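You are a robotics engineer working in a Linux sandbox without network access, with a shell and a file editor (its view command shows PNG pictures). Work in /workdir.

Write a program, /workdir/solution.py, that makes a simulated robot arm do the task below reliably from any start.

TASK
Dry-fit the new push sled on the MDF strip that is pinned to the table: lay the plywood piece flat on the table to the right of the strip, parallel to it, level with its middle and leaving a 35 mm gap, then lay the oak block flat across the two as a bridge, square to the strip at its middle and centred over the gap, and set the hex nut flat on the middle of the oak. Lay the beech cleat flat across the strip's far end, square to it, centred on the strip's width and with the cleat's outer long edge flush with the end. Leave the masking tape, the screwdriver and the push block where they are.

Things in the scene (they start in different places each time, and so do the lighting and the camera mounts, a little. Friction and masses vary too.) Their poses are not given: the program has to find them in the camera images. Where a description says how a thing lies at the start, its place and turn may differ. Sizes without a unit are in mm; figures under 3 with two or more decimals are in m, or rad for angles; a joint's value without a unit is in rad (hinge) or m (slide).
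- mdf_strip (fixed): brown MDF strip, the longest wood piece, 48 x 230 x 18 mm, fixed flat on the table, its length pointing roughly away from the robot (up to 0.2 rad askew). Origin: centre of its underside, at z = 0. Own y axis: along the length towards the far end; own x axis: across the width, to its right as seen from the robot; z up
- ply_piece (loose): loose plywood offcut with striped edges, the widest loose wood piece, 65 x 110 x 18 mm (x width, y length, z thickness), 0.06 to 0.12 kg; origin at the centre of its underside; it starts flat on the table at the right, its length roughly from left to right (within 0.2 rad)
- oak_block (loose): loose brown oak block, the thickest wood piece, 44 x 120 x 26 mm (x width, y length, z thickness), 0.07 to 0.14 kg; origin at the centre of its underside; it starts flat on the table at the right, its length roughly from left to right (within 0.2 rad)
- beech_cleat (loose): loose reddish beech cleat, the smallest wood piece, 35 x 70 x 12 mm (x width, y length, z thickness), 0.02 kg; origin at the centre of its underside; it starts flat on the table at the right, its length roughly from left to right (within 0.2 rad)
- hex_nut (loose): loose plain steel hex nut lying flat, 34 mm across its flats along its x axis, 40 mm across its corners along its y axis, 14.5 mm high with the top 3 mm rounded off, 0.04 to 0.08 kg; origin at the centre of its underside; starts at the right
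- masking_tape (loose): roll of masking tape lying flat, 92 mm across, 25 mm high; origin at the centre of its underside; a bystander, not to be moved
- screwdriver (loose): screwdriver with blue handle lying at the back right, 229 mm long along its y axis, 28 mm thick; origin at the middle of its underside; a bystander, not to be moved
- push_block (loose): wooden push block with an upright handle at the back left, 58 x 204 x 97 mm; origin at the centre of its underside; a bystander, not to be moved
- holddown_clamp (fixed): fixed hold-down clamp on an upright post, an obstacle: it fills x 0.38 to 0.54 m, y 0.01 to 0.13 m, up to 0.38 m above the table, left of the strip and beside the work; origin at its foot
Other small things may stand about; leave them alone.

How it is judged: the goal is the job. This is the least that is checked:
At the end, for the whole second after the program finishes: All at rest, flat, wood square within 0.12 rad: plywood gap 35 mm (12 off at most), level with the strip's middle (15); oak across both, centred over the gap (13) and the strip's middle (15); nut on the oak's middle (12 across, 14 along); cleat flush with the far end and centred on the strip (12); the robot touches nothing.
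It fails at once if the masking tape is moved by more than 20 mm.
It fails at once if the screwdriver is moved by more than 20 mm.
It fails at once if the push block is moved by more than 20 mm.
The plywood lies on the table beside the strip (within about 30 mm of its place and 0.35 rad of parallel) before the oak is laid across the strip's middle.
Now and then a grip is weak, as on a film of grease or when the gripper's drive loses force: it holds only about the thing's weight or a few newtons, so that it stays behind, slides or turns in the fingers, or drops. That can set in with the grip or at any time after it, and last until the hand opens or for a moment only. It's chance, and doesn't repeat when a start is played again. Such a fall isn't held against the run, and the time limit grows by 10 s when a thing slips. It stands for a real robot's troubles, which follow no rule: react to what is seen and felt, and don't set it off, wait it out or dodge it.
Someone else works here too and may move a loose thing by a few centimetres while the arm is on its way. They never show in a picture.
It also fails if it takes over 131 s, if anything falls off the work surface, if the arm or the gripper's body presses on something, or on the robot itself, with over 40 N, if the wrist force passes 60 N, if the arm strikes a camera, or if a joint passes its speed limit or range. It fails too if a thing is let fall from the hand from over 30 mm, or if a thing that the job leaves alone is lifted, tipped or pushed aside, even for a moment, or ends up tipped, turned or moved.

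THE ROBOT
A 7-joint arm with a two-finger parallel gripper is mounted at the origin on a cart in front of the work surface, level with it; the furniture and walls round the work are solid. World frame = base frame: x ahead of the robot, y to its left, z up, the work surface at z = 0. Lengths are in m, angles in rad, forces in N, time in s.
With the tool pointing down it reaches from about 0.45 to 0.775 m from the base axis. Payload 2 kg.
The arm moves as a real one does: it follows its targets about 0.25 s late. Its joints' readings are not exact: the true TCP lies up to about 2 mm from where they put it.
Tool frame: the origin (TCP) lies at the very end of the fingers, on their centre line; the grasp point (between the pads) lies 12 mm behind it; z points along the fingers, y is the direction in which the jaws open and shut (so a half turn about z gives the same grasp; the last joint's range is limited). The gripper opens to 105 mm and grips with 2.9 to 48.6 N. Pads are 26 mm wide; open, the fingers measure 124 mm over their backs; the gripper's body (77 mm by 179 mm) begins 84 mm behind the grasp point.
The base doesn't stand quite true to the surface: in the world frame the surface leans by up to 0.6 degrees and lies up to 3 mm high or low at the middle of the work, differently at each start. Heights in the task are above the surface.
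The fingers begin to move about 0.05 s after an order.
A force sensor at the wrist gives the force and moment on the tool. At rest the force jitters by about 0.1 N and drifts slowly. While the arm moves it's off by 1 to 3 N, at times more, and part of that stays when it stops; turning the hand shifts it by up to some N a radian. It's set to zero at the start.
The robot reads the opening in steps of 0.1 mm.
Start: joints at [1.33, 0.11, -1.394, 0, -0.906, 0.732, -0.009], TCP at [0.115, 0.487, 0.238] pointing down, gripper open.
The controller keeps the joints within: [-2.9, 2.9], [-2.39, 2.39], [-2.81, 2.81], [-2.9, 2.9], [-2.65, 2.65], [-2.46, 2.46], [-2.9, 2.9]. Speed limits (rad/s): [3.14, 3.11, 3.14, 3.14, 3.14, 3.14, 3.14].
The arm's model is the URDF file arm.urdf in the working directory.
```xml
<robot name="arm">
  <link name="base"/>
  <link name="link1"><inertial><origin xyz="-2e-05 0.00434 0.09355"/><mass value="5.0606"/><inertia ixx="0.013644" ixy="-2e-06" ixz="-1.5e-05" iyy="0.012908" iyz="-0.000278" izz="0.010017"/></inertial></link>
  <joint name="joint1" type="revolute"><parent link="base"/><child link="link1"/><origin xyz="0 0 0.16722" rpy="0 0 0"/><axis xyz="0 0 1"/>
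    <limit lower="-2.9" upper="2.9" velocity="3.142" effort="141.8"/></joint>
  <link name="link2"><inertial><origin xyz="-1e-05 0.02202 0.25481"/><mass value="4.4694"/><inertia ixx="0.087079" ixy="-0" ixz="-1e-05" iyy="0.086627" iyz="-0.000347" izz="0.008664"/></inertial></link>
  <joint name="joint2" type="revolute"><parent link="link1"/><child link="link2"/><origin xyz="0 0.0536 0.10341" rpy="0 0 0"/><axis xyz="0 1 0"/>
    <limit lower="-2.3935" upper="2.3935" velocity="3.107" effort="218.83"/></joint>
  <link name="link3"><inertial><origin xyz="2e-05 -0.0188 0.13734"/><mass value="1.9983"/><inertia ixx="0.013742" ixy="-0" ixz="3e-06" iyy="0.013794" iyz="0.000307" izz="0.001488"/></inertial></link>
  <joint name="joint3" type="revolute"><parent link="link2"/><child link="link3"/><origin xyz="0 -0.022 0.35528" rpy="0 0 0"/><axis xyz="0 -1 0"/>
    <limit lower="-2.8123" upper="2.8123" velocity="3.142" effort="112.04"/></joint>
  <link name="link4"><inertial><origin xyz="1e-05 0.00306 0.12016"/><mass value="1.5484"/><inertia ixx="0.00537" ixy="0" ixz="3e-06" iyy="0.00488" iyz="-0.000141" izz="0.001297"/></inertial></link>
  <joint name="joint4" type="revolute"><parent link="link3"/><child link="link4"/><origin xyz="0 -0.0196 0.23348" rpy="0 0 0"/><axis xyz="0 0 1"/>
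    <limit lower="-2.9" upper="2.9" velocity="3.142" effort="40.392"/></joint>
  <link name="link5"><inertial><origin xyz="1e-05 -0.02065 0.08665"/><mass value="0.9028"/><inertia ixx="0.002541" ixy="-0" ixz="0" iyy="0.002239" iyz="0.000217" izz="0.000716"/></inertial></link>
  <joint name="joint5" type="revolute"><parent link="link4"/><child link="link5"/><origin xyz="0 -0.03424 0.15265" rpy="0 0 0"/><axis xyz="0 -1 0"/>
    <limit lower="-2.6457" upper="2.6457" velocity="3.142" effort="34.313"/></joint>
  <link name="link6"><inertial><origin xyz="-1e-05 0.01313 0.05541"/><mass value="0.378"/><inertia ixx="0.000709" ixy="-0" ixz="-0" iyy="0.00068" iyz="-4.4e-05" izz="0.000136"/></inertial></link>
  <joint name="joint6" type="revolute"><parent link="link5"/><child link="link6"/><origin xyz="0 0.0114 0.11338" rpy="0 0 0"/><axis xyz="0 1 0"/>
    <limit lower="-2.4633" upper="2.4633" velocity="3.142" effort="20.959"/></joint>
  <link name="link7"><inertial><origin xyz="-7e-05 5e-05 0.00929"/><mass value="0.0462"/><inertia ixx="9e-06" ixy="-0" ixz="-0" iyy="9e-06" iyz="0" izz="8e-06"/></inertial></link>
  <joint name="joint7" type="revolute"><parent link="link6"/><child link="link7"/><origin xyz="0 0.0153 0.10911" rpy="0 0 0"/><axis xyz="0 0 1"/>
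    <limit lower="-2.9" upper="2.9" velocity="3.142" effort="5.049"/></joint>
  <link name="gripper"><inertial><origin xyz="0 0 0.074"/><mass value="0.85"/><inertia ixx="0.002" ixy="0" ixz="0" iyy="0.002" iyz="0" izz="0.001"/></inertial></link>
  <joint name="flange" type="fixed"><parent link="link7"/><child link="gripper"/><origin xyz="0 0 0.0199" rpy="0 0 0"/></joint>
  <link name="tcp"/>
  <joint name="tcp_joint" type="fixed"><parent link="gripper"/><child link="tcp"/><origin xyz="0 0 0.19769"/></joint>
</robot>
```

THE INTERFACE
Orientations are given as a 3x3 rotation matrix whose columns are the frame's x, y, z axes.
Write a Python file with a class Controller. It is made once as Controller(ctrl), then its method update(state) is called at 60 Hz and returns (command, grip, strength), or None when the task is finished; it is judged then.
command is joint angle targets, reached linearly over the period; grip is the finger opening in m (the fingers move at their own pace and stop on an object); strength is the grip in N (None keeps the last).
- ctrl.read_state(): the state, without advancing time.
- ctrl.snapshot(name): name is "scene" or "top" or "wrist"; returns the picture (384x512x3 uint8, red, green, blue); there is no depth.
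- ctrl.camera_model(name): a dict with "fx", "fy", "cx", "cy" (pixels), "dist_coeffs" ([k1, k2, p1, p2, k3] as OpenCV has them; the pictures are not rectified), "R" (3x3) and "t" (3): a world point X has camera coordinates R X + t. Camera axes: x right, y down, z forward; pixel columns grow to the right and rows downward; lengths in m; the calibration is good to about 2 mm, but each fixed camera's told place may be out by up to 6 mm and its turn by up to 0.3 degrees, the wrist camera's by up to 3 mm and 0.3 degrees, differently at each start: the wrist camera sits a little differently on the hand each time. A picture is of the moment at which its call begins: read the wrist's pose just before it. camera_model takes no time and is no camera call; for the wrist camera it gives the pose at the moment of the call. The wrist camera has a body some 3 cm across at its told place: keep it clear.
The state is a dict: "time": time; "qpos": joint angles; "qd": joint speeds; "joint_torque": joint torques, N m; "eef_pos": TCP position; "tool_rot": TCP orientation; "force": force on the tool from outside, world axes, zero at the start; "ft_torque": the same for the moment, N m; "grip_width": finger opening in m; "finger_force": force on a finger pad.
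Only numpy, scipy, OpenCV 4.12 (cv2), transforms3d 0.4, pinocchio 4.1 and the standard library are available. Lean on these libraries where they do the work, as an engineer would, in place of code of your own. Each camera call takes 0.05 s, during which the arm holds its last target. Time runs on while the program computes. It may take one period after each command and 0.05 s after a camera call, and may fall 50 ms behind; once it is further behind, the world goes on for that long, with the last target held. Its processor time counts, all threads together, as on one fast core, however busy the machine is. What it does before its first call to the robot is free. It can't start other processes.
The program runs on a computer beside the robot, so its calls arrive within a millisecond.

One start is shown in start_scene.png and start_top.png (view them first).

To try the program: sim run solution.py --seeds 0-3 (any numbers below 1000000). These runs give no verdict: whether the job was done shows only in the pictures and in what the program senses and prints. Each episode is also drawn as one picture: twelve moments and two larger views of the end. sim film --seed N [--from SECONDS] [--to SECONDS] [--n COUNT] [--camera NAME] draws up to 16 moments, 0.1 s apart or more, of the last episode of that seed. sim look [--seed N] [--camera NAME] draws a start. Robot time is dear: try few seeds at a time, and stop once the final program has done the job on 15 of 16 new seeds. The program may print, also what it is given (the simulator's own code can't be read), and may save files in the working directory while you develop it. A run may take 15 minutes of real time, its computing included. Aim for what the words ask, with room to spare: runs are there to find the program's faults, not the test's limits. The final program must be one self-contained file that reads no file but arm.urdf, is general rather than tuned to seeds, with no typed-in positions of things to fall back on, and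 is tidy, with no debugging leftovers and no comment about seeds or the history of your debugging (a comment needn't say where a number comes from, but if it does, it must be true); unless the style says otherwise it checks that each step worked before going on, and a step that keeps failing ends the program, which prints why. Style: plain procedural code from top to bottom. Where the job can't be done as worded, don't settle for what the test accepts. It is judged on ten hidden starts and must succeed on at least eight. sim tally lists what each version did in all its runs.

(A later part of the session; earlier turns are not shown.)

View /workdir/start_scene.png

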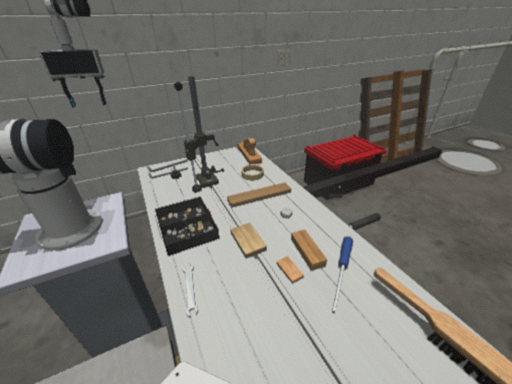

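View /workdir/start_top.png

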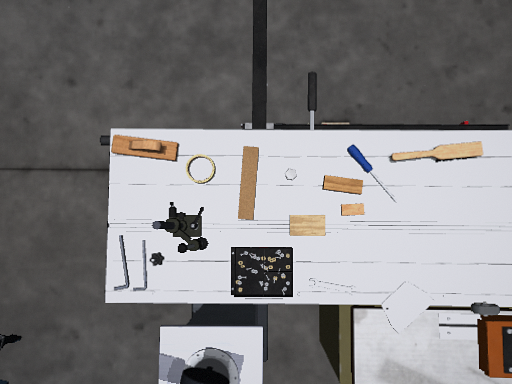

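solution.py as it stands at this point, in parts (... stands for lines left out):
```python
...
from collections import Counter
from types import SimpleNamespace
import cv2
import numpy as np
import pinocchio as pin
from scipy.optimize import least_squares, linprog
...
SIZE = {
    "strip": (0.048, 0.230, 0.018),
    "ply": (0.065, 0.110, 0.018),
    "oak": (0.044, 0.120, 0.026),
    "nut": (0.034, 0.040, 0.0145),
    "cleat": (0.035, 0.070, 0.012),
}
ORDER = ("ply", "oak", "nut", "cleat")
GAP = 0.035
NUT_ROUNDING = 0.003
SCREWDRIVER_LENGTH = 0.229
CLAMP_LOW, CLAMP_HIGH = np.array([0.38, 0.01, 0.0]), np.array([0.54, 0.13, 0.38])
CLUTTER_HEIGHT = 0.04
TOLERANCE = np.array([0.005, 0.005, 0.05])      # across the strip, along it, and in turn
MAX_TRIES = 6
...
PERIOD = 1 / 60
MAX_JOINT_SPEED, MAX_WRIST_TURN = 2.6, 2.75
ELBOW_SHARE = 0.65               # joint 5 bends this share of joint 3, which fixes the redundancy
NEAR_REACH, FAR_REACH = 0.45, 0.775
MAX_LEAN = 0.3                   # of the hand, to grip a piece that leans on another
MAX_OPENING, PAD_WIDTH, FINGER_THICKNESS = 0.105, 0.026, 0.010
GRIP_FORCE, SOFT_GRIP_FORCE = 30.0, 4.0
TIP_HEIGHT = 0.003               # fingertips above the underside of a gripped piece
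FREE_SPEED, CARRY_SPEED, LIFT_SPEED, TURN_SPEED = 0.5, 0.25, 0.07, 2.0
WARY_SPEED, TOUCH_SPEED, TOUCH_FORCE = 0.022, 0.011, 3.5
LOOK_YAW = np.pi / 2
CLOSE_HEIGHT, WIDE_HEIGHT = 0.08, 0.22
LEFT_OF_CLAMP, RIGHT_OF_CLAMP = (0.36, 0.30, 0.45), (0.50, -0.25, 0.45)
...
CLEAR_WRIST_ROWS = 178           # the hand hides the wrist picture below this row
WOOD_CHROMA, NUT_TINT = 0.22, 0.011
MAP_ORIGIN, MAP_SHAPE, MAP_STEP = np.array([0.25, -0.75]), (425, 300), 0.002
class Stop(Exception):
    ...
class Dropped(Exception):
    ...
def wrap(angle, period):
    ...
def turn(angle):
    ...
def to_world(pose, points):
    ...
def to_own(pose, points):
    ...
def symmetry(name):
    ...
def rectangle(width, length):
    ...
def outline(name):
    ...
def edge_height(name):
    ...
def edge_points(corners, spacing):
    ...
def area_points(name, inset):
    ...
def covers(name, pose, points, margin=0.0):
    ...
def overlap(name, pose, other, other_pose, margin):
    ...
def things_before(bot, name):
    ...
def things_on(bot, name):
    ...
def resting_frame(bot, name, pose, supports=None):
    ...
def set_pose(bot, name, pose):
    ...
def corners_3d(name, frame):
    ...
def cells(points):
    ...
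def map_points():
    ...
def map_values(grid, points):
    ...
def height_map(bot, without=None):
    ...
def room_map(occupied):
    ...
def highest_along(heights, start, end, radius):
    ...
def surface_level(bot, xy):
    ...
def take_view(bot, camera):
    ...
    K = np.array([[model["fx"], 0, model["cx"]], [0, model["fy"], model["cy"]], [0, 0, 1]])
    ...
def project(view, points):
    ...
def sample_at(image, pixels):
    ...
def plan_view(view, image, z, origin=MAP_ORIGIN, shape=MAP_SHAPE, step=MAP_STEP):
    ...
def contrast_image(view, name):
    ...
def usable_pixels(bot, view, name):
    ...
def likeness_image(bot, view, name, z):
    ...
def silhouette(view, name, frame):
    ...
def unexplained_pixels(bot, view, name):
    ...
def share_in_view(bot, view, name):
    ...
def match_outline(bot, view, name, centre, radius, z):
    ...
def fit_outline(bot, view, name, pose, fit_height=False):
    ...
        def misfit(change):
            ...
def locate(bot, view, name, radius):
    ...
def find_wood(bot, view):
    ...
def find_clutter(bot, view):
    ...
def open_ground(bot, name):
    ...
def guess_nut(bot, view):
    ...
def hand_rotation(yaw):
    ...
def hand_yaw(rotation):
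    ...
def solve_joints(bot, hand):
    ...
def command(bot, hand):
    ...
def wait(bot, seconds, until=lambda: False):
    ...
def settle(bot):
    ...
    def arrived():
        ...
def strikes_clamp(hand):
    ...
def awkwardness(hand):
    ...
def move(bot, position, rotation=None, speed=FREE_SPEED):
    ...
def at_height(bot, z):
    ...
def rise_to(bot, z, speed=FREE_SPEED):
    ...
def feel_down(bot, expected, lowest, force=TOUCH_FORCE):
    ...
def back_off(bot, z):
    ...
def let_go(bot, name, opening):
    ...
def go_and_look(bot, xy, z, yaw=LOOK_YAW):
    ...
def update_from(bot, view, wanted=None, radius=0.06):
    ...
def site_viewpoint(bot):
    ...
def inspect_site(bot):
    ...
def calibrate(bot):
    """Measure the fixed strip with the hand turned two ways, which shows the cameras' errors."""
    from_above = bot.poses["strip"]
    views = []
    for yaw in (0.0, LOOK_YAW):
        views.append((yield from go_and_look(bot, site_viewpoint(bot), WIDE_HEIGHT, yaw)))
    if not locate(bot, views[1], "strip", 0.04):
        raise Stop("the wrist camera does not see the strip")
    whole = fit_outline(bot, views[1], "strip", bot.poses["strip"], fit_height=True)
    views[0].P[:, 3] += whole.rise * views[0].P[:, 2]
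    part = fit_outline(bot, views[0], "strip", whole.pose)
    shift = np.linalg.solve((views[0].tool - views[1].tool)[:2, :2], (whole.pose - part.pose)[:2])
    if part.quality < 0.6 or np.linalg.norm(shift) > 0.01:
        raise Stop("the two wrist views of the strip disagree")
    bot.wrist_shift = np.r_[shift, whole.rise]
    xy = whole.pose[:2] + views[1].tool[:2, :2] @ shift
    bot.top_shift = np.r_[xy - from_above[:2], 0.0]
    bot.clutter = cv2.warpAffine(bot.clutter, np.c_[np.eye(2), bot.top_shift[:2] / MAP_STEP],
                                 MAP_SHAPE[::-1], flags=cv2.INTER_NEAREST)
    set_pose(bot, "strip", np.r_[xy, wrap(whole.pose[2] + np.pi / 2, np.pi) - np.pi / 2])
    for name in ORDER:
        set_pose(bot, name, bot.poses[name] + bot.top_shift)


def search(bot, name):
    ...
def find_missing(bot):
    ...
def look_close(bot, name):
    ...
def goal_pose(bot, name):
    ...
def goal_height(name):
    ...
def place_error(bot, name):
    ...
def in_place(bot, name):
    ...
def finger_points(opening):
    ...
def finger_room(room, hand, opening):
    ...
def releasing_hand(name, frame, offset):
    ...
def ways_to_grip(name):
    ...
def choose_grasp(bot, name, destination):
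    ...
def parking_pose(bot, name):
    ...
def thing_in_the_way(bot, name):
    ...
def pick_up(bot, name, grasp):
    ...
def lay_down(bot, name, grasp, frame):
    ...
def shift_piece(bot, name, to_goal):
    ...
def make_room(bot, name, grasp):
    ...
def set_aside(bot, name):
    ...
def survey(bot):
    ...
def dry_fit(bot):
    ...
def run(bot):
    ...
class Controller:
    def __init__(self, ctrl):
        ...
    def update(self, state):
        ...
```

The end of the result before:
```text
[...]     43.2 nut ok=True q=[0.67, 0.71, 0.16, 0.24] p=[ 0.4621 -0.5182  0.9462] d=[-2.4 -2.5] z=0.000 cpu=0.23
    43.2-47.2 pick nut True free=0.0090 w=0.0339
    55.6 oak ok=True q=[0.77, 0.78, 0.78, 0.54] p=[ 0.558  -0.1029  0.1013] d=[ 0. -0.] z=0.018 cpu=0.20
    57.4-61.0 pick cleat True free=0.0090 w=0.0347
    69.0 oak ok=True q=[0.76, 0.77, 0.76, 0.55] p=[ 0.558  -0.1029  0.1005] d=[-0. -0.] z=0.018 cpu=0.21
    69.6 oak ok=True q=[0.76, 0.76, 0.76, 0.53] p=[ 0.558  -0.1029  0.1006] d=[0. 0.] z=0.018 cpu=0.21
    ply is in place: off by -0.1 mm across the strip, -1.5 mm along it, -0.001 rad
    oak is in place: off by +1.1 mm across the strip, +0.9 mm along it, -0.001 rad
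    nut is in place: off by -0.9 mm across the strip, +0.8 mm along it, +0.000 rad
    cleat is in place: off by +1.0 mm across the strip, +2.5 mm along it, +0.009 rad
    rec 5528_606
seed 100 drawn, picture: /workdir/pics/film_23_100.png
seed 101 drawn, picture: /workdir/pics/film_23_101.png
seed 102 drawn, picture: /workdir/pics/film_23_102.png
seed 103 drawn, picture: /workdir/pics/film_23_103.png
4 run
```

```bash
cd /workdir; sim film --seed 45 --from 31 --to 41 --n 12 --camera top; ls -t pics | head -1; cp pics/$(ls -t pics | head -1) a.png
```

View /workdir/a.png

View /workdir/pics/film_23_103.png

```text
picture: /workdir/pics/part_1_45.png
part_1_45.png
```

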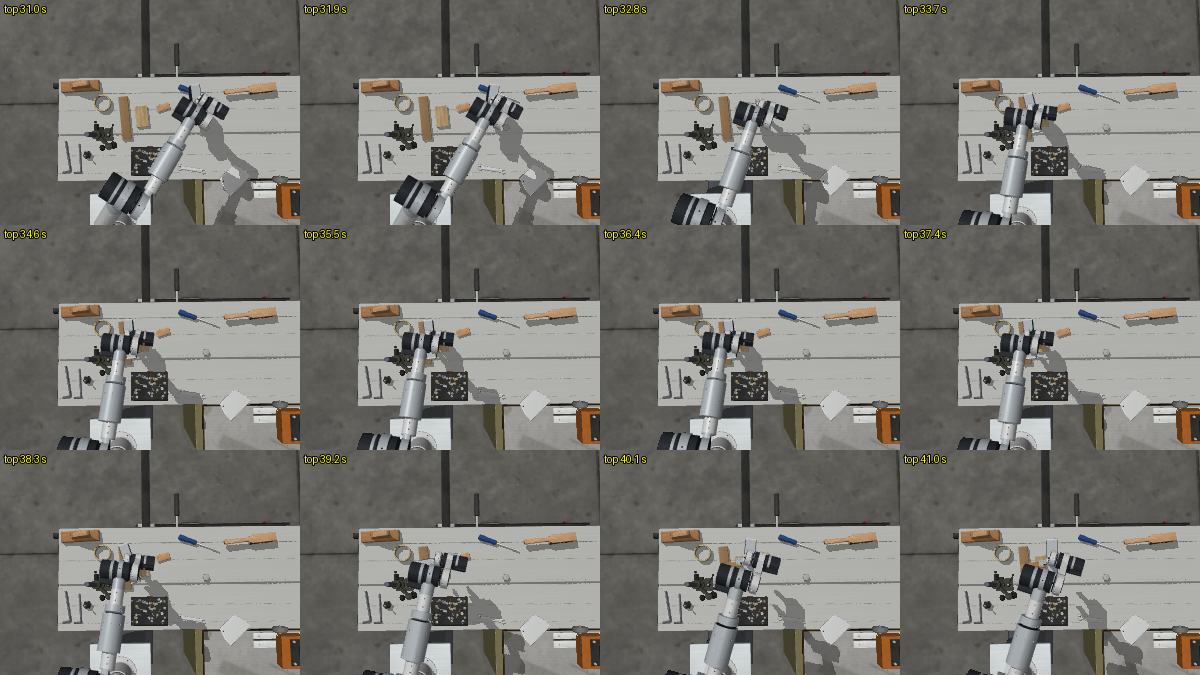

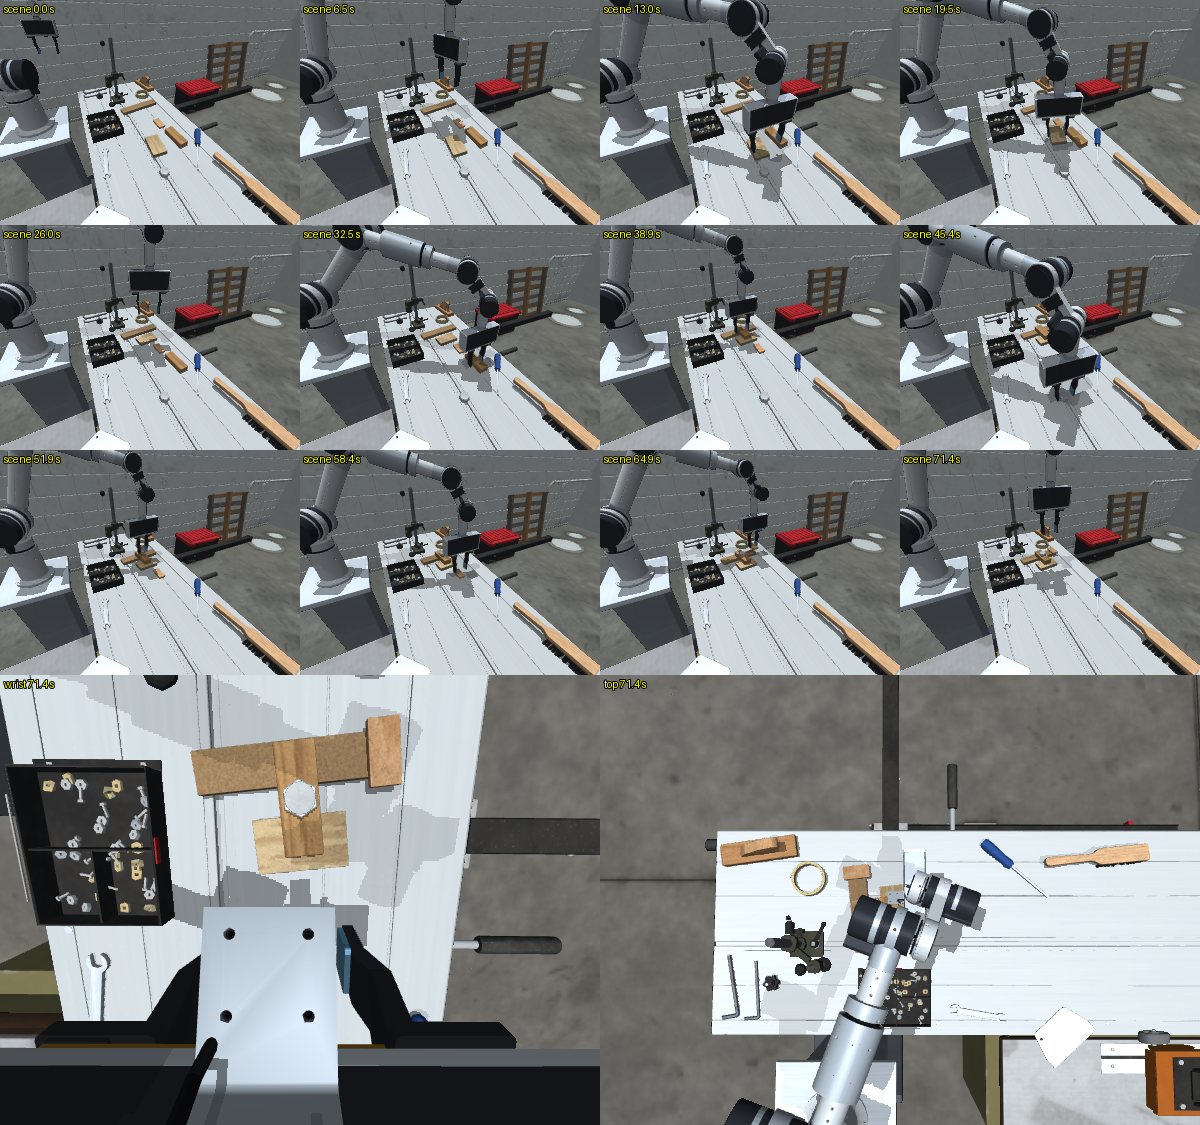

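```bash
cd /workdir; python3 - <<'E'
s=open('solution.py').read()
def rep(a,b):
    global s
    assert s.count(a)==1,a
    s=s.replace(a,b)
rep("""    part = fit_outline(bot, views[0], "strip", whole.pose)
""","""    rough = fit_outline(bot, views[0], "strip", whole.pose)
    part = fit_outline(bot, views[0], "strip", rough.pose)
""")
open('solution.py','w').write(s)
E
awk 'length>100{print FILENAME": "FNR}' solution.py; sed -n '200,$p' solution.py | head -330
```

```bash
cd /workdir; sed -n '530,$p' solution.py
```

```text
solution.py: 789


def room_map(occupied):
    """Distance to the nearest occupied cell; negative inside occupied ground."""
    outside, inside = (cv2.distanceTransform(mask.astype(np.uint8), cv2.DIST_L2, 5)
                       for mask in (~occupied, occupied))
    return (outside - inside) * MAP_STEP


def highest_along(heights, start, end, radius):
    swept = np.zeros(MAP_SHAPE, np.uint8)
    cv2.line(swept, cells(start).tolist(), cells(end).tolist(), 1, int(2 * radius / MAP_STEP))
    return float(heights[swept > 0].max())


def surface_level(bot, xy):
    """Height of the table near a point, from the touches so far."""
    if not bot.touches:
        return 0.0
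    touches = np.array(bot.touches)
    weights = 1 / (((touches[:, :2] - xy) ** 2).sum(1) + 0.03 ** 2)
    return np.average(touches[:, 2], weights=weights)


# ---------------------------------------------------------------- vision

def take_view(bot, camera):
    """An undistorted picture as log(R/G), log(G/B) and log brightness, relative to the table."""
    model = bot.ctrl.camera_model(camera)
    tool = np.array(bot.ctrl.read_state()["tool_rot"])
    picture = bot.ctrl.snapshot(camera)
    K = np.array([[model["fx"], 0, model["cx"]], [0, model["fy"], model["cy"]], [0, 0, 1]])
    R, distortion = np.array(model["R"]), np.array(model["dist_coeffs"])
    valid = np.full(picture.shape[:2], 255, np.uint8)
    if camera == "wrist":
        valid[CLEAR_WRIST_ROWS:] = 0
    centre = -R.T @ model["t"] + (tool @ bot.wrist_shift if camera == "wrist" else bot.top_shift)
    valid = cv2.erode(cv2.undistort(valid, K, distortion), np.ones((3, 3)), borderValue=0) == 255
    r, g, b = cv2.split(np.log(cv2.undistort(picture, K, distortion).astype(np.float32) + 8))
    colour = np.dstack([r - g, g - b, (r + g + b) / 3])
    sample = colour[::4, ::4][valid[::4, ::4]]
    sample = sample[np.abs(sample[:, 0] + sample[:, 1]) < WOOD_CHROMA]
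    colour -= np.median(sample[sample[:, 2] >= np.percentile(sample[:, 2], 70)], axis=0)
    return SimpleNamespace(camera=camera, colour=colour, valid=valid, centre=centre, tool=tool,
                           focal=model["fx"], P=K @ np.c_[R, -R @ centre])


def project(view, points):
    scaled = points @ view.P[:, :3].T + view.P[:, 3]
    return scaled[:, :2] / scaled[:, 2:]


def sample_at(image, pixels):
    pixels = pixels if pixels.ndim == 3 else pixels[None]
    return cv2.remap(image.astype(np.float32), pixels.astype(np.float32), None, cv2.INTER_LINEAR)


def plan_view(view, image, z, origin=MAP_ORIGIN, shape=MAP_SHAPE, step=MAP_STEP):
    """The image resampled on a level grid at height z: columns along x, rows along y."""
    grid = np.array([[step, 0, origin[0]], [0, step, origin[1]], [0, 0, z], [0, 0, 1]])
    return cv2.warpPerspective(image.astype(np.float32), view.P @ grid, shape[::-1],
                               flags=cv2.INTER_LINEAR | cv2.WARP_INVERSE_MAP)


def contrast_image(view, name):
    """Wood shows by its colour, which shadows hardly change; the nut needs brightness too."""
    weights = np.float32([1, 1, 2.5 if name == "nut" else 0.3])
    return cv2.GaussianBlur(view.colour * weights, (0, 0), 0.6)


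def usable_pixels(bot, view, name):
    usable = view.valid.astype(np.uint8)
    for other in things_on(bot, name) if name in bot.poses else []:
        pixels = project(view, corners_3d(other, bot.frames[other]))
        hull = cv2.convexHull(np.rint(pixels).astype(np.int32))
        cv2.fillConvexPoly(usable, hull, 0)
        cv2.polylines(usable, [hull], True, 0, 2)
    return cv2.erode(usable, np.ones((3, 3), np.uint8))


def likeness_image(bot, view, name, z):
    """How well each pixel has the colour of the thing, whose underside is at z, from 0 to 1."""
    distance = np.linalg.norm(view.colour[..., :2] - np.float32(bot.colours[name]), axis=2)
    if name != "nut":
        return np.clip((0.22 - distance) / 0.1, 0, 1)
    grey = ((distance < 0.07) & view.valid).astype(np.float32)
    if z > SIZE["cleat"][2]:
        return grey
    # The nut is grey like the table, but in light and shadow alike a trace redder.
    clean = cv2.erode(grey, np.ones((3, 3), np.uint8))
    size = SIZE["nut"][0] * view.focal / view.centre[2]
    near, around = (cv2.GaussianBlur(view.colour[..., 0] * clean, (0, 0), sigma)
                    / (cv2.GaussianBlur(clean, (0, 0), sigma) + floor)
                    for sigma, floor in ((size / 10, 0.01), (size, 0.1)))
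    least = 0.2 if view.camera == "wrist" else 0.7      # glare can hide the tint from above
    return grey * np.clip(0.4 + (near - around) / NUT_TINT, least, 1)


def silhouette(view, name, frame):
    """Points of the thing's outline as the camera sees it, and their outward normals."""
    points, normals = edge_points(outline(name), 0.003)
    facing = ((frame.actInv(view.centre)[:2] - points) * normals).sum(1) > 0
    points = np.c_[points, np.where(facing, 0.0, edge_height(name))]
    return points @ frame.rotation.T + frame.translation, normals @ frame.rotation[:, :2].T


def unexplained_pixels(bot, view, name):
    """Where an edge counts as evidence: not on the outline of a thing that was laid earlier."""
    unexplained = np.ones(view.valid.shape, np.uint8)
    for other in things_before(bot, name):
        if other not in bot.unsure:
            pixels = project(view, silhouette(view, other, bot.frames[other])[0])
            cv2.polylines(unexplained, [np.rint(pixels).astype(np.int32)], True, 0, 3)
    return unexplained


def share_in_view(bot, view, name):
    points, _ = silhouette(view, name, bot.frames[name])
    return sample_at(view.valid, project(view, points)).mean()


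def match_outline(bot, view, name, centre, radius, z):
    """The best few poses around `centre`, by correlating the outline and colour at every turn."""
    step = 0.0015 if name == "nut" else 0.0025
    half = int(np.hypot(*SIZE[name][:2]) / 2 / step) + 1
    reach = int(radius / step) + half
    origin, shape = centre - reach * step, (2 * reach + 1,) * 2
    usable, unexplained, contrast, likeness = (
        plan_view(view, image, z + edge_height(name), origin, shape, step) for image in (
            usable_pixels(bot, view, name), unexplained_pixels(bot, view, name),
            contrast_image(view, name), likeness_image(bot, view, name, z)))
    usable = cv2.erode((usable > 0.99).astype(np.float32), np.ones((3, 3), np.uint8))
    contrast = cv2.GaussianBlur(contrast, (0, 0), 0.6)
    gx, gy = (cv2.Sobel(contrast, cv2.CV_32F, *order, scale=1 / 8) for order in ((1, 0), (0, 1)))
    xx, yy, xy = (gx * gx).sum(2), (gy * gy).sum(2), (gx * gy).sum(2)
    weight = usable * unexplained / (xx + yy + 0.04 ** 2)
    layers = ((xx - yy) * weight, 2 * xy * weight, usable, likeness * usable, usable)

    points, normals = edge_points(outline(name), step / 2)
    best, best_yaw = np.zeros(shape, np.float32), np.zeros(shape)
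    for yaw in np.arange(0, symmetry(name) - 1e-6, np.pi / 30):
        turned = np.array([0, 0, yaw])
        spots = tuple(np.rint(to_world(turned, points) / step + half).astype(int).T[::-1])
        doubled = 2 * (np.arctan2(normals[:, 1], normals[:, 0]) + yaw)
        kernels = np.zeros((5, 2 * half + 1, 2 * half + 1), np.float32)
        for kernel, values in zip(kernels, (np.cos(doubled), np.sin(doubled), 1.0)):
            np.add.at(kernel, spots, values / len(points))
        corners = np.rint(to_world(turned, 0.9 * outline(name)) / step + half).astype(np.int32)
        cv2.fillConvexPoly(kernels[3], corners, 1)
        kernels[3:] = kernels[3] / kernels[3].sum()
        cos, sin, edge_seen, alike, area_seen = (
            cv2.filter2D(layer, -1, kernel, borderType=cv2.BORDER_CONSTANT)
            for layer, kernel in zip(layers, kernels))
        score = (cos + sin) / np.maximum(edge_seen, 0.6) * alike / np.maximum(area_seen, 0.5)
        best_yaw[score > best] = yaw
        best = np.maximum(best, score)

    rows, columns = np.indices(shape)
    places = origin + step * np.dstack([columns, rows])
    best[np.linalg.norm(places - centre, axis=2) > radius] = 0
    if name != "strip":
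        best *= map_values(open_ground(bot, name), places.reshape(-1, 2)).reshape(shape)
    poses = []
    while len(poses) < 3 and best.max() > 0.08:
        peak = np.unravel_index(best.argmax(), shape)
        poses.append(np.r_[places[peak], best_yaw[peak]])
        best[np.linalg.norm(places - places[peak], axis=2) < radius / 8] = 0
    return poses


def fit_outline(bot, view, name, pose, fit_height=False):
    """Refine a pose on the picture's edges. The fit's quality runs from 0 to 1."""
    contrast = contrast_image(view, name)
    usable = usable_pixels(bot, view, name)
    pose, rise = np.array(pose), 0.0
    for span in (5.0, 3.0, 2.0):
        frame = resting_frame(bot, name, pose)
        frame.translation[2] += rise
        points, normals = silhouette(view, name, frame)
        pixels = project(view, points)
        across = project(view, points + 0.001 * normals) - pixels
        across /= np.linalg.norm(across, axis=1, keepdims=True)
        seen = sample_at(usable, pixels)[0] > 0.99
        if seen.mean() < (0.75 if name == "nut" else 0.3):
            return SimpleNamespace(pose=pose, quality=0.0)
        points, pixels, across = points[seen], pixels[seen], across[seen]
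        offsets = np.arange(-span - 1, span + 1.1, 0.25)
        profiles = sample_at(contrast, pixels[:, None] + offsets[None, :, None] * across[:, None])
        steps = np.linalg.norm(profiles[:, 8:] - profiles[:, :-8], axis=2)
        offsets = offsets[4:-4]
        peaks = (steps * np.exp(-0.5 * (offsets / span) ** 2)).argmax(1)
        contrasts = steps[np.arange(len(peaks)), peaks]
        strength = np.clip(contrasts / 0.1, 0, 1) ** 2
        edges = pixels + offsets[peaks, None] * across

        def misfit(change):
            shift = np.array([change[0], change[1], change[3] * fit_height])
            moved = (points - frame.translation) @ turn(change[2]).T + frame.translation + shift
            return ((project(view, moved) - edges) * across).sum(1)

        change = least_squares(lambda c: np.r_[strength * misfit(c), c * [50, 50, 2, 50]],
                               np.zeros(4), loss="cauchy", f_scale=0.7, ftol=1e-3,
                               x_scale=[1, 1, 20, 5]).x
        pose += change[:3]
        rise += change[3] * fit_height
    along = across[:, ::-1] * [1, -1]
    sideways = sample_at(contrast, edges + along)[0] - sample_at(contrast, edges - along)[0]
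    parallel = np.linalg.norm(sideways, axis=1) < 0.4 * contrasts
    counted = sample_at(unexplained_pixels(bot, view, name), edges)[0]
    support = counted * strength * parallel * (np.abs(misfit(change)) < 1.5)
    edge_support = support.sum() / max(counted.sum(), 0.75 * len(counted))
    face = area_points(name, 0.005)
    face = np.c_[face, np.full(len(face), SIZE[name][2])] @ frame.rotation.T + frame.translation
    face_pixels = project(view, face)
    face_seen = sample_at(usable, face_pixels)[0] > 0.99
    if not face_seen.any():
        return SimpleNamespace(pose=pose, quality=0.0)
    colours = sample_at(view.colour, face_pixels)[0][face_seen]
    likeness = likeness_image(bot, view, name, frame.translation[2])
    alike = sample_at(likeness, face_pixels)[0][face_seen].mean()
    return SimpleNamespace(pose=pose, rise=rise, quality=edge_support * alike,
                           colour=np.median(colours[:, :2], axis=0))


def locate(bot, view, name, radius):
    """Update a thing's pose from a view, if it shows within `radius` of where it was."""
    pose = bot.poses[name]
    fit = fit_outline(bot, view, name, pose)
    if fit.quality < 0.85:
        guesses = match_outline(bot, view, name, pose[:2], radius, bot.frames[name].translation[2])
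        fit = max([fit] + [fit_outline(bot, view, name, guess) for guess in guesses],
                  key=lambda f: f.quality)
    if fit.quality < (0.42 if name == "nut" else 0.6):
        bot.unsure.add(name)
        return False
    set_pose(bot, name, fit.pose)
    if name != "nut":
        bot.colours[name] = fit.colour
    bot.unsure.discard(name)
    return True


def find_wood(bot, view):
    """Pick out the four wood pieces in the top view by their size."""
    colour = plan_view(view, view.colour, SIZE["strip"][2])
    wood = (colour[..., 0] + colour[..., 1] > WOOD_CHROMA) & (colour[..., 2] > -1.3)
    wood = cv2.morphologyEx(wood.astype(np.uint8), cv2.MORPH_OPEN, np.ones((5, 5), np.uint8))
    blobs = []
    for contour in cv2.findContours(wood, cv2.RETR_EXTERNAL, cv2.CHAIN_APPROX_SIMPLE)[0]:
        middle, (a, b), degrees = cv2.minAreaRect(contour)
        xy = MAP_ORIGIN + MAP_STEP * np.array(middle)
        if xy[1] < CLAMP_LOW[1] and cv2.contourArea(contour) > 0.75 * a * b:
            yaw = np.radians(degrees if a < b else degrees + 90)
            blobs.append((np.r_[xy, yaw % np.pi - np.pi], MAP_STEP * np.sort([a, b])))
    for name in ("strip", "ply", "oak", "cleat"):
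        errors = [np.abs(size - SIZE[name][:2]).sum() for _, size in blobs]
        if not errors or min(errors) > 0.025:
            raise Stop(f"the {name} is not to be seen from above")
        pose, _ = blobs.pop(int(np.argmin(errors)))
        face = to_world(pose, area_points(name, 0.006))
        bot.colours[name] = np.median(map_values(colour, face)[:, :2], axis=0)
        set_pose(bot, name, fit_outline(bot, view, name, pose).pose)


def find_clutter(bot, view):
    """Map everything dark or coloured that is not one of the pieces."""
    colour = plan_view(view, view.colour, 0.015)
    chroma = colour[..., 0] + colour[..., 1]
    clutter = ((np.abs(chroma) > WOOD_CHROMA) | (colour[..., 2] < -0.9)).astype(np.uint8)
    for name, pose in bot.poses.items():
        grown = rectangle(SIZE[name][0] + 0.016, SIZE[name][1] + 0.016)
        cv2.fillConvexPoly(clutter, cells(to_world(pose, grown)), 0)
    clutter = cv2.morphologyEx(clutter, cv2.MORPH_CLOSE, np.ones((3, 3), np.uint8))
    clutter = cv2.morphologyEx(clutter, cv2.MORPH_OPEN, np.ones((5, 5), np.uint8))

    # The screwdriver's grey shaft continues its blue handle, on the side that shows more edges.
    blue = ((chroma < -2 * WOOD_CHROMA) & (clutter > 0)).astype(np.uint8)
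    count, labels, stats, _ = cv2.connectedComponentsWithStats(blue)
    if count > 1:
        handle = map_points()[labels == 1 + stats[1:, cv2.CC_STAT_AREA].argmax()]
        middle = handle.mean(0)
        axis = np.linalg.svd(handle - middle, full_matrices=False)[2][0]
        half = np.ptp(handle @ axis) / 2
        edges = cv2.morphologyEx(colour[..., 2], cv2.MORPH_GRADIENT, np.ones((5, 5), np.uint8))
        along = np.linspace(half, SCREWDRIVER_LENGTH - half, 40)
        shaft = max((middle + np.outer(along, side * axis) for side in (1, -1)),
                    key=lambda line: np.percentile(map_values(edges, line), 25))
        cv2.polylines(clutter, [cells(shaft)], False, 1, 4)
    bot.clutter = clutter


def open_ground(bot, name):
    """Map of where a loose thing can lie: within reach, not left of the strip, not in clutter."""
    points = map_points()
    reach = np.linalg.norm(points, axis=2)
    ground = (to_own(bot.poses["strip"], points)[..., 0] > -0.07) & (reach < FAR_REACH)
    ground &= (reach > NEAR_REACH - 0.04) & (room_map(bot.clutter > 0) > 0.01)
    if name == "nut":       # grey tools along the bench's front edge could pass for it
        ground &= points[..., 0] > bot.poses["strip"][0] - SIZE["strip"][1] / 2 - 0.09
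    ground[[0, -1]] = ground[:, [0, -1]] = False
    return ground


def guess_nut(bot, view):
    """The likeliest place of the nut in the top view, for the wrist camera to confirm."""
    ground = map_points()[open_ground(bot, "nut")]
    middle, radius = cv2.minEnclosingCircle(ground.astype(np.float32))
    middle = np.array(middle)
    guesses = match_outline(bot, view, "nut", middle, radius, 0.0)
    fits = [fit_outline(bot, view, "nut", guess) for guess in guesses]
    set_pose(bot, "nut", max(fits, key=lambda f: f.quality).pose if fits else np.r_[middle, 0.0])
    bot.unsure.add("nut")


# ---------------------------------------------------------------- motion

def hand_rotation(yaw):
    return turn(yaw) @ np.diag([-1.0, 1.0, -1.0])


def hand_yaw(rotation):
    return np.arctan2(-rotation[1, 0], -rotation[0, 0])


def solve_joints(bot, hand):
    q, share = bot.q.copy(), np.array([0, 0, -ELBOW_SHARE, 0, 1, 0, 0])
    for _ in range(20):
        pin.framesForwardKinematics(bot.model, bot.data, q)
        now = bot.data.oMf[bot.tcp]
        error = np.r_[hand.translation - now.translation,
```

```text
                      pin.log3(hand.rotation @ now.rotation.T), -share @ q]
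        if np.abs(error).max() < 1e-5:
            break
        J = pin.computeFrameJacobian(bot.model, bot.data, q, bot.tcp, pin.LOCAL_WORLD_ALIGNED)
        q += np.linalg.lstsq(np.vstack([J, share]), error, rcond=1e-6)[0]
    in_range = (np.abs(q) < bot.model.upperPositionLimit - 0.03).all()
    if np.abs(error).max() > 1e-3 or q[2] > -0.15 or not in_range:
        raise Stop(f"the hand cannot reach {hand.translation.round(3)}")
    return q


def command(bot, hand):
    """Send the hand's next pose, over several periods if a joint would go too fast."""
    start, goal = bot.q, solve_joints(bot, hand)
    count = max(1, int(np.ceil(np.abs(goal - start).max() / (MAX_JOINT_SPEED * PERIOD))))
    bot.hand = hand
    for i in range(1, count + 1):
        bot.q = start + (goal - start) * i / count
        yield bot.q, bot.opening, bot.strength
    if bot.held and bot.state["grip_width"] < bot.held - 0.008:
        raise Dropped


def wait(bot, seconds, until=lambda: False):
    for _ in range(round(seconds / PERIOD)):
        yield from command(bot, bot.hand)
        if until():
            return


def settle(bot):
    """Wait for the lagging arm to arrive."""
    def arrived():
        turned = pin.log3(bot.hand.rotation.T @ bot.state["tool_rot"])
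        return (np.linalg.norm(bot.state["eef_pos"] - bot.hand.translation) < 0.0015
                and np.linalg.norm(turned) < 0.015)
    yield from wait(bot, 1.2, arrived)


def strikes_clamp(hand):
    body = [(x, y, -0.096) for x in (-0.039, 0.039) for y in np.linspace(-0.09, 0.09, 9)]
    camera = [(-0.089, y, -0.16) for y in (-0.025, 0.01)]
    points = np.array(body + camera + [(0, 0, 0)]) @ hand.rotation.T + hand.translation
    return ((points > CLAMP_LOW) & (points < CLAMP_HIGH)).all(1).any()


def awkwardness(hand):
    """How far the hand is turned from its usual yaw; infinite if the pose cannot be used."""
    yaw, azimuth = hand_yaw(hand.rotation), np.arctan2(hand.translation[1], hand.translation[0])
    if abs(yaw - azimuth) > MAX_WRIST_TURN or strikes_clamp(hand):
        return np.inf
    return abs(yaw - LOOK_YAW)


def move(bot, position, rotation=None, speed=FREE_SPEED):
    """Move the hand on a straight line with a minimum-jerk profile."""
    start = bot.hand
    goal = pin.SE3(start.rotation if rotation is None else rotation, np.array(position, float))
    if strikes_clamp(goal):
        raise Stop("the hand would strike the clamp")
    shift = goal.translation - start.translation
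    spin = hand_yaw(goal.rotation) - hand_yaw(start.rotation)
    lean = pin.log3((turn(spin) @ start.rotation).T @ goal.rotation)
    distance = np.linalg.norm(shift)
    seconds = max(1.875 * distance / speed, 1.875 * abs(spin) / TURN_SPEED,
                  2.0 * np.sqrt(distance), 3 * np.linalg.norm(lean), PERIOD)
    for u in np.linspace(0, 1, int(seconds / PERIOD) + 2)[1:]:
        s = u ** 3 * (10 - 15 * u + 6 * u * u)
        yield from command(bot, pin.SE3(turn(s * spin) @ start.rotation @ pin.exp3(s * lean),
                                        start.translation + s * shift))


def at_height(bot, z):
    return pin.SE3(bot.hand.rotation, np.r_[bot.hand.translation[:2], z])


def rise_to(bot, z, speed=FREE_SPEED):
    if z > bot.hand.translation[2]:
        yield from move(bot, at_height(bot, z).translation, speed=speed)


def feel_down(bot, expected, lowest, force=TOUCH_FORCE):
    """Go down slowly, slowest near the expected contact. Returns the height touched, or None."""
    unloaded, arriving = bot.state["force"][2], 0.0
    while bot.state["eef_pos"][2] > lowest + 0.0007 and arriving < 0.6:
        z = bot.hand.translation[2]
        speed = WARY_SPEED if z > expected + 0.005 else TOUCH_SPEED
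        arriving += PERIOD * (z <= lowest)
        yield from command(bot, at_height(bot, max(z - speed * PERIOD, lowest)))
        if bot.state["force"][2] - unloaded > force:
            touched = bot.state["eef_pos"][2]
            yield from command(bot, at_height(bot, touched + 0.002))
            return touched
    return None


def back_off(bot, z):
    """Come up a few millimetres to z. The joints stick on reversing, so overshoot the target."""
    yield from command(bot, at_height(bot, z + 0.006))
    yield from wait(bot, 0.8, lambda: bot.state["eef_pos"][2] > z - 0.0015)
    yield from command(bot, at_height(bot, z))


def let_go(bot, name, opening):
    """Open the fingers and draw them up past the piece, slowly so that they do not swerve."""
    bot.held, bot.opening, bot.strength = None, min(opening, MAX_OPENING), GRIP_FORCE
    yield from wait(bot, 1.0, lambda: abs(bot.state["grip_width"] - bot.opening) < 0.002)
    yield from rise_to(bot, bot.hand.translation[2] + SIZE[name][2] + 0.006, LIFT_SPEED)


# ---------------------------------------------------------------- looking

def go_and_look(bot, xy, z, yaw=LOOK_YAW):
    """Take a wrist view with the TCP over xy, or as near to it as the arm reaches."""
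    y = np.clip(xy[1], -0.65, CLAMP_LOW[1] - 0.1)
    x = np.clip(xy[0], np.sqrt(max(0.4 ** 2 - y ** 2, 0.0)), np.sqrt(FAR_REACH ** 2 - y ** 2))
    yield from rise_to(bot, CLOSE_HEIGHT)
    yield from move(bot, (x, y, z), hand_rotation(yaw))
    yield from settle(bot)
    return take_view(bot, "wrist")


def update_from(bot, view, wanted=None, radius=0.06):
    """Update the wanted thing and every other loose thing that shows well."""
    names = [name for name in bot.poses
             if name == wanted or (name != "strip" and share_in_view(bot, view, name) > 0.87)]
    missed = [name for name in names
              if not locate(bot, view, name, radius if name == wanted else 0.06)]
    for name in missed:
        if things_on(bot, name):        # by now it is known just what covers it
            locate(bot, view, name, 0.06)


def site_viewpoint(bot):
    return bot.poses["strip"][:2] - [0.0, 0.138]


def inspect_site(bot):
    bot.unsure.update([name for name in ORDER if in_place(bot, name)])
    view = yield from go_and_look(bot, site_viewpoint(bot), WIDE_HEIGHT)
    update_from(bot, view)


def calibrate(bot):
    """Measure the fixed strip with the hand turned two ways, which shows the cameras' errors."""
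    from_above = bot.poses["strip"]
    views = []
    for yaw in (0.0, LOOK_YAW):
        views.append((yield from go_and_look(bot, site_viewpoint(bot), WIDE_HEIGHT, yaw)))
    if not locate(bot, views[1], "strip", 0.04):
        raise Stop("the wrist camera does not see the strip")
    whole = fit_outline(bot, views[1], "strip", bot.poses["strip"], fit_height=True)
    views[0].P[:, 3] += whole.rise * views[0].P[:, 2]
    rough = fit_outline(bot, views[0], "strip", whole.pose)
    part = fit_outline(bot, views[0], "strip", rough.pose)
    shift = np.linalg.solve((views[0].tool - views[1].tool)[:2, :2], (whole.pose - part.pose)[:2])
    if part.quality < 0.6 or np.linalg.norm(shift) > 0.01:
        raise Stop("the two wrist views of the strip disagree")
    bot.wrist_shift = np.r_[shift, whole.rise]
    xy = whole.pose[:2] + views[1].tool[:2, :2] @ shift
    bot.top_shift = np.r_[xy - from_above[:2], 0.0]
    bot.clutter = cv2.warpAffine(bot.clutter, np.c_[np.eye(2), bot.top_shift[:2] / MAP_STEP],
                                 MAP_SHAPE[::-1], flags=cv2.INTER_NEAREST)
    set_pose(bot, "strip", np.r_[xy, wrap(whole.pose[2] + np.pi / 2, np.pi) - np.pi / 2])
    for name in ORDER:
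        set_pose(bot, name, bot.poses[name] + bot.top_shift)


def search(bot, name):
    """Find a thing from higher up: first where it was thought to be, then all along the bench."""
    points = map_points()[open_ground(bot, name)]
    last = bot.poses[name]
    stops = [np.array([np.median(points[np.abs(points[:, 1] - y) < 0.05, 0]), y, last[2]])
             for y in np.arange(points[:, 1].max() - 0.1, points[:, 1].min() + 0.08, -0.12)]
    for guess in [last] + sorted(stops, key=lambda stop: abs(stop[1] - last[1])):
        set_pose(bot, name, guess)
        view = yield from go_and_look(bot, guess[:2] - [0.0, 0.09], WIDE_HEIGHT)
        update_from(bot, view, name, 0.12 if guess is last else 0.2)
        if name not in bot.unsure:
            return
    raise Stop(f"the {name} cannot be found lying flat")


def find_missing(bot):
    """Search for the things that were not seen, unless they lie hidden under another."""
    for name in reversed(list(bot.poses)):
        if name in bot.unsure and not things_on(bot, name):
            yield from search(bot, name)


def look_close(bot, name):
    """Measure a piece from just beside it, following it if it has been moved."""
    for _ in range(4):
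        before = bot.poses[name]
        right_end = corners_3d(name, bot.frames[name])[:, 1].min()
        y = max(right_end - 0.045, before[1] - 0.08)
        view = yield from go_and_look(bot, (before[0], y), CLOSE_HEIGHT)
        update_from(bot, view, name)
        if name in bot.unsure:
            yield from search(bot, name)
        elif np.linalg.norm((bot.poses[name] - before)[:2]) < 0.01:
            return
    raise Stop(f"the {name} cannot be measured from close by")


# ---------------------------------------------------------------- planning

def goal_pose(bot, name):
    strip = bot.poses["strip"]
    edge = SIZE["strip"][0] / 2
    if name == "ply":
        return np.r_[to_world(strip, [edge + GAP + SIZE["ply"][0] / 2, 0]), strip[2]]
    if name == "oak":
        return np.r_[to_world(strip, [edge + GAP / 2, 0]), strip[2] + np.pi / 2]
    if name == "nut":
        return np.r_[bot.poses["oak"][:2], strip[2] + np.pi / 2]
    along = (SIZE["strip"][1] - SIZE["cleat"][0]) / 2
    return np.r_[to_world(strip, [0, along]), strip[2] + np.pi / 2]


def goal_height(name):
    return {"ply": 0.0, "nut": SIZE["strip"][2] + SIZE["oak"][2]}.get(name, SIZE["strip"][2])


def place_error(bot, name):
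    """How far a piece is off across and along the strip, and in turn."""
    strip, pose, goal = bot.poses["strip"], bot.poses[name], goal_pose(bot, name)
    turned = 0.0 if name == "nut" else wrap(pose[2] - goal[2], np.pi)
    return np.r_[to_own(strip, pose[:2]) - to_own(strip, goal[:2]), turned]


def in_place(bot, name):
    """A piece that already carries another is given a little more leeway."""
    frame = bot.frames[name]
    tolerance = TOLERANCE * (1.5 if things_on(bot, name) else 1.0)
    return (name not in bot.unsure and (np.abs(place_error(bot, name)) < tolerance).all()
            and abs(frame.translation[2] - goal_height(name)) < 0.002
            and frame.rotation[2, 2] > 0.999)


def finger_points(opening):
    """Outlines of both fingertips in the tool's frame."""
    tip, _ = edge_points(rectangle(PAD_WIDTH, FINGER_THICKNESS), 0.004)
    points = np.vstack([tip + [0, side * (opening + FINGER_THICKNESS) / 2] for side in (1, -1)])
    return np.c_[points, np.zeros(len(points))]


def finger_room(room, hand, opening):
    points = finger_points(opening) @ hand.rotation.T + hand.translation
    return map_values(room, points[:, :2]).min()


def releasing_hand(name, frame, offset):
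    """Of the hand poses that lay a piece at `frame`, the least awkward."""
    turns = np.arange(0, 2 * np.pi - 1e-6, symmetry(name))
    return min((frame * pin.SE3(turn(a), np.zeros(3)) * offset for a in turns), key=awkwardness)


def ways_to_grip(name):
    """Hand yaw in the piece's frame, shift from its middle, and a cost that favours the plain way."""
    length = SIZE[name][1]
    if name == "nut":
        return [(yaw, shift, 0.5 * abs(shift) + 0.01 * abs(wrap(yaw - np.pi / 2, np.pi / 3)))
                for yaw in np.radians(np.arange(0, 360, 10)) for shift in (0.0, -0.005, 0.005)]
    ways = [(yaw, shift, 0.1 * abs(shift))
            for yaw in (np.pi / 2, -np.pi / 2) for shift in np.arange(-3, 4) * length / 14]
    if length < MAX_OPENING - 0.02:
        ways += [(0.0, 0.0, 0.006), (np.pi, 0.0, 0.006)]
    return ways


def choose_grasp(bot, name, destination):
    """A grasp with room for the fingers, near the piece's middle, that can be let go again."""
    upright = turn(bot.poses[name][2])
    lean = pin.log3(bot.frames[name].rotation @ upright.T)
    lean *= min(1.0, MAX_LEAN / max(np.linalg.norm(lean), 1e-9))
    frame = pin.SE3(pin.exp3(lean) @ upright, bot.frames[name].translation)
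    room = room_map(height_map(bot, name) > frame.translation[2] + 0.010)
    grasps = []
    for yaw, shift, cost in ways_to_grip(name):
        offset = pin.SE3(hand_rotation(yaw), turn(yaw) @ [shift, 0.0, TIP_HEIGHT])
        span = np.ptp(outline(name) @ offset.rotation[:2, 1])
        hand = frame * offset
        cost += 0.002 * awkwardness(hand)
        if np.isinf(cost + awkwardness(releasing_hand(name, destination, offset))):
            continue
        for slack in (0.009, 0.006, 0.004, 0.0025):
            free = min(slack, finger_room(room, hand, span + 2 * slack))
            grasps.append(SimpleNamespace(hand=hand, offset=offset, span=span, free=free,
                                          opening=span + 2 * slack, merit=free - cost))
    if not grasps:
        raise Stop(f"the {name} cannot be handled without striking the clamp")
    return max(grasps, key=lambda grasp: grasp.merit)


def parking_pose(bot, name):
    """The nearest free spot on the table that is clear of the sled."""
    occupied = (height_map(bot, name) > 0).astype(np.uint8)
    for other in ("ply", "cleat"):
        cv2.fillConvexPoly(occupied, cells(to_world(goal_pose(bot, other), outline(other))), 1)
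    points = map_points()
    reach = np.linalg.norm(points, axis=2)
    usable = ((reach > NEAR_REACH + 0.03) & (reach < FAR_REACH - 0.05)
              & (to_own(bot.poses["strip"], points)[..., 0] > 0.1))
    spare = room_map(occupied > 0) - np.hypot(*SIZE[name][:2]) / 2
    distance = np.linalg.norm(points - bot.poses[name][:2], axis=2)
    merit = np.where(usable & (spare > 0.008), np.minimum(spare, 0.035) - 0.05 * distance, -np.inf)
    if not np.isfinite(merit.max()):
        raise Stop(f"there is no room to set the {name} aside")
    return np.r_[points[np.unravel_index(merit.argmax(), MAP_SHAPE)], 0.0]


def thing_in_the_way(bot, name):
    """A loose thing that lies on the piece, or on or too near the piece's place."""
    if on_top := things_on(bot, name):
        return on_top[-1]
    goal = goal_pose(bot, name)
    fingers = rectangle(SIZE[name][0] + 0.044, PAD_WIDTH + 0.012)
    for other in reversed(list(bot.poses)):
        if other in (name, "strip"):
            continue
        if corners_3d(other, bot.frames[other])[:, 2].max() < goal_height(name) + 0.002:
            continue
        pose = bot.poses[other]
        by_fingers = covers(other, pose, to_world(goal, edge_points(fingers, 0.004)[0])).any()
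        if by_fingers or overlap(name, goal, other, pose, 0.010):
            return other
    return None


# ---------------------------------------------------------------- handling

def pick_up(bot, name, grasp):
    """Close the fingers on a piece. Returns whether they hold it."""
    xy, rotation = grasp.hand.translation[:2], grasp.hand.rotation
    heights = height_map(bot)
    level = surface_level(bot, xy)
    bot.opening = grasp.opening
    over = highest_along(heights, bot.hand.translation[:2], xy, grasp.opening / 2 + 0.02) + 0.025
    yield from move(bot, np.r_[xy, over + level], rotation)
    hover = highest_along(heights, xy, xy, grasp.opening / 2 + 0.015) + 0.008
    yield from move(bot, np.r_[xy, hover + level])
    yield from settle(bot)

    on_table = bot.frames[name].translation[2] < 0.001
    base = grasp.hand.translation[2] - TIP_HEIGHT + level
    touched = yield from feel_down(bot, base, base + (-0.008 if on_table else TIP_HEIGHT))
    if touched is not None:
        if touched > base + 0.008:
            print(f"the fingers met something above the {name}")
            yield from let_go(bot, name, grasp.opening)
            return False
        if on_table:
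            bot.touches.append([*xy, touched])
        yield from back_off(bot, touched + TIP_HEIGHT)

    bot.opening = 0.0
    yield from wait(bot, 1.0, lambda: bot.state["finger_force"] > GRIP_FORCE / 2)
    yield from wait(bot, 0.15)
    width = bot.state["grip_width"]
    if not 0.85 * grasp.span < width < grasp.span + 0.007:
        print(f"the fingers closed to {width * 1000:.0f} mm, which is not the {name}")
        yield from let_go(bot, name, grasp.opening)
        return False
    bot.held = width
    return True


def lay_down(bot, name, grasp, frame):
    """Carry the held piece low over what is in between, and set it down by touch."""
    hand = releasing_hand(name, frame, grasp.offset)
    xy, start = hand.translation[:2], bot.hand.translation[:2]
    level = surface_level(bot, xy)
    heights = height_map(bot, name)
    sweep = np.hypot(*SIZE[name][:2]) / 2 + abs(grasp.offset.translation[1]) + 0.012

    # A piece that slides down in the fingers, by its thickness at most, still clears everything.
    carry = highest_along(heights, start, xy, sweep) + SIZE[name][2] + 0.006 + level
    yield from rise_to(bot, max(carry, bot.hand.translation[2] + 0.02), 1.5 * LIFT_SPEED)
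    yield from wait(bot, 0.2)
    yield from move(bot, np.r_[xy, carry], hand.rotation, CARRY_SPEED)
    yield from settle(bot)

    expected = hand.translation[2] + level
    touched = yield from feel_down(bot, expected, expected - 0.008)
    if touched is not None and touched > expected + 0.006:
        print(f"the {name} has shifted in the fingers; easing it flat")
        bot.strength = SOFT_GRIP_FORCE
        yield from wait(bot, 0.3)
        yield from feel_down(bot, expected, expected, 12.0)
    elif touched is not None:
        bot.touches.append([*xy, touched - hand.translation[2]])
    room = room_map(heights > frame.translation[2] + 0.004)
    slack = np.clip(finger_room(room, hand, grasp.span) / 2, 0.002, 0.011)
    yield from let_go(bot, name, bot.held + 2 * slack)


def shift_piece(bot, name, to_goal):
    """One try at taking a piece to its place or out of the way, and a look at the result."""
    bot.tries[name] += 1
    if bot.tries[name] > MAX_TRIES:
        raise Stop(f"the {name} is still not right after {MAX_TRIES} tries")
    yield from look_close(bot, name)
    if things_on(bot, name) or (to_goal and thing_in_the_way(bot, name)):
        return
    pose = goal_pose(bot, name) if to_goal else parking_pose(bot, name)
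    destination = resting_frame(bot, name, pose, [other for other in bot.poses if other != name])
    grasp = choose_grasp(bot, name, destination)
    if grasp.free < -0.002:
        yield from make_room(bot, name, grasp)
        return
    if not (yield from pick_up(bot, name, grasp)):
        yield from search(bot, name)
        return
    try:
        yield from lay_down(bot, name, grasp, destination)
    except Dropped:
        print(f"the {name} slipped out of the fingers")
        hand = pin.SE3(np.array(bot.state["tool_rot"]), np.array(bot.state["eef_pos"]))
        bot.held, bot.opening = None, grasp.opening
        yield from move(bot, hand.translation, speed=CARRY_SPEED)
        frame = hand * grasp.offset.inverse()
        pose = np.r_[frame.translation[:2], np.arctan2(frame.rotation[1, 0], frame.rotation[0, 0])]
        to_goal = False
    del bot.poses[name]
    set_pose(bot, name, pose)
    bot.unsure.add(name)
    if to_goal:
        yield from inspect_site(bot)


def make_room(bot, name, grasp):
    """Set aside the loose neighbour that keeps the fingers from a piece."""
    tips = (finger_points(grasp.opening) @ grasp.hand.rotation.T + grasp.hand.translation)[:, :2]
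    for other in ORDER:
        if other != name and covers(other, bot.poses[other], tips, 0.002).any():
            yield from set_aside(bot, other)
            yield from find_missing(bot)
            if ORDER.index(other) < ORDER.index(name):      # the neighbour goes back first
                yield from set_aside(bot, name)
            return
    raise Stop(f"the {name} cannot be gripped without disturbing something else")


def set_aside(bot, name):
    """Move a thing, or first what lies on it, out of the way; the cleat can go to its place."""
    while things_on(bot, name):
        name = things_on(bot, name)[-1]
    print(f"the {name} is in the way")
    yield from shift_piece(bot, name, name == "cleat" and not thing_in_the_way(bot, name))


# ---------------------------------------------------------------- the job

def survey(bot):
    view = take_view(bot, "top")
    find_wood(bot, view)
    find_clutter(bot, view)
    guess_nut(bot, view)


def dry_fit(bot):
    survey(bot)
    yield from move(bot, LEFT_OF_CLAMP, hand_rotation(0.7), speed=0.7)
    yield from move(bot, RIGHT_OF_CLAMP, hand_rotation(0.0), speed=0.7)
    yield from calibrate(bot)
    yield from inspect_site(bot)
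    while True:
        yield from find_missing(bot)
        waiting = [name for name in ORDER if not in_place(bot, name)]
        if not waiting:
            yield from inspect_site(bot)
            yield from find_missing(bot)
            if all(in_place(bot, name) for name in ORDER):
                return
        elif blocker := thing_in_the_way(bot, waiting[0]):
            yield from set_aside(bot, blocker)
        else:
            yield from shift_piece(bot, waiting[0], True)


def run(bot):
    try:
        yield from dry_fit(bot)
    except Stop as reason:
        print(f"stopped: {reason}")
        return
    for name in ORDER:
        across, along, turned = place_error(bot, name)
        print(f"{name} is in place: off by {across * 1000:+.1f} mm across the strip, "
              f"{along * 1000:+.1f} mm along it, {turned:+.3f} rad")


class Controller:
    def __init__(self, ctrl):
        model = pin.buildModelFromUrdf("arm.urdf")
        state = ctrl.read_state()
        self.bot = SimpleNamespace(
            ctrl=ctrl, state=state, model=model, data=model.createData(),
            tcp=model.getFrameId("tcp"), q=np.array(state["qpos"]),
            hand=pin.SE3(np.array(state["tool_rot"]), np.array(state["eef_pos"])),
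            opening=MAX_OPENING, strength=GRIP_FORCE, held=None,
            wrist_shift=np.zeros(3), top_shift=np.zeros(3), touches=[],
            poses={}, frames={}, colours={"nut": np.zeros(2)}, clutter=None,
            unsure=set(), tries=Counter())
        self.script = run(self.bot)

    def update(self, state):
        self.bot.state = state
        return next(self.script, None)
```

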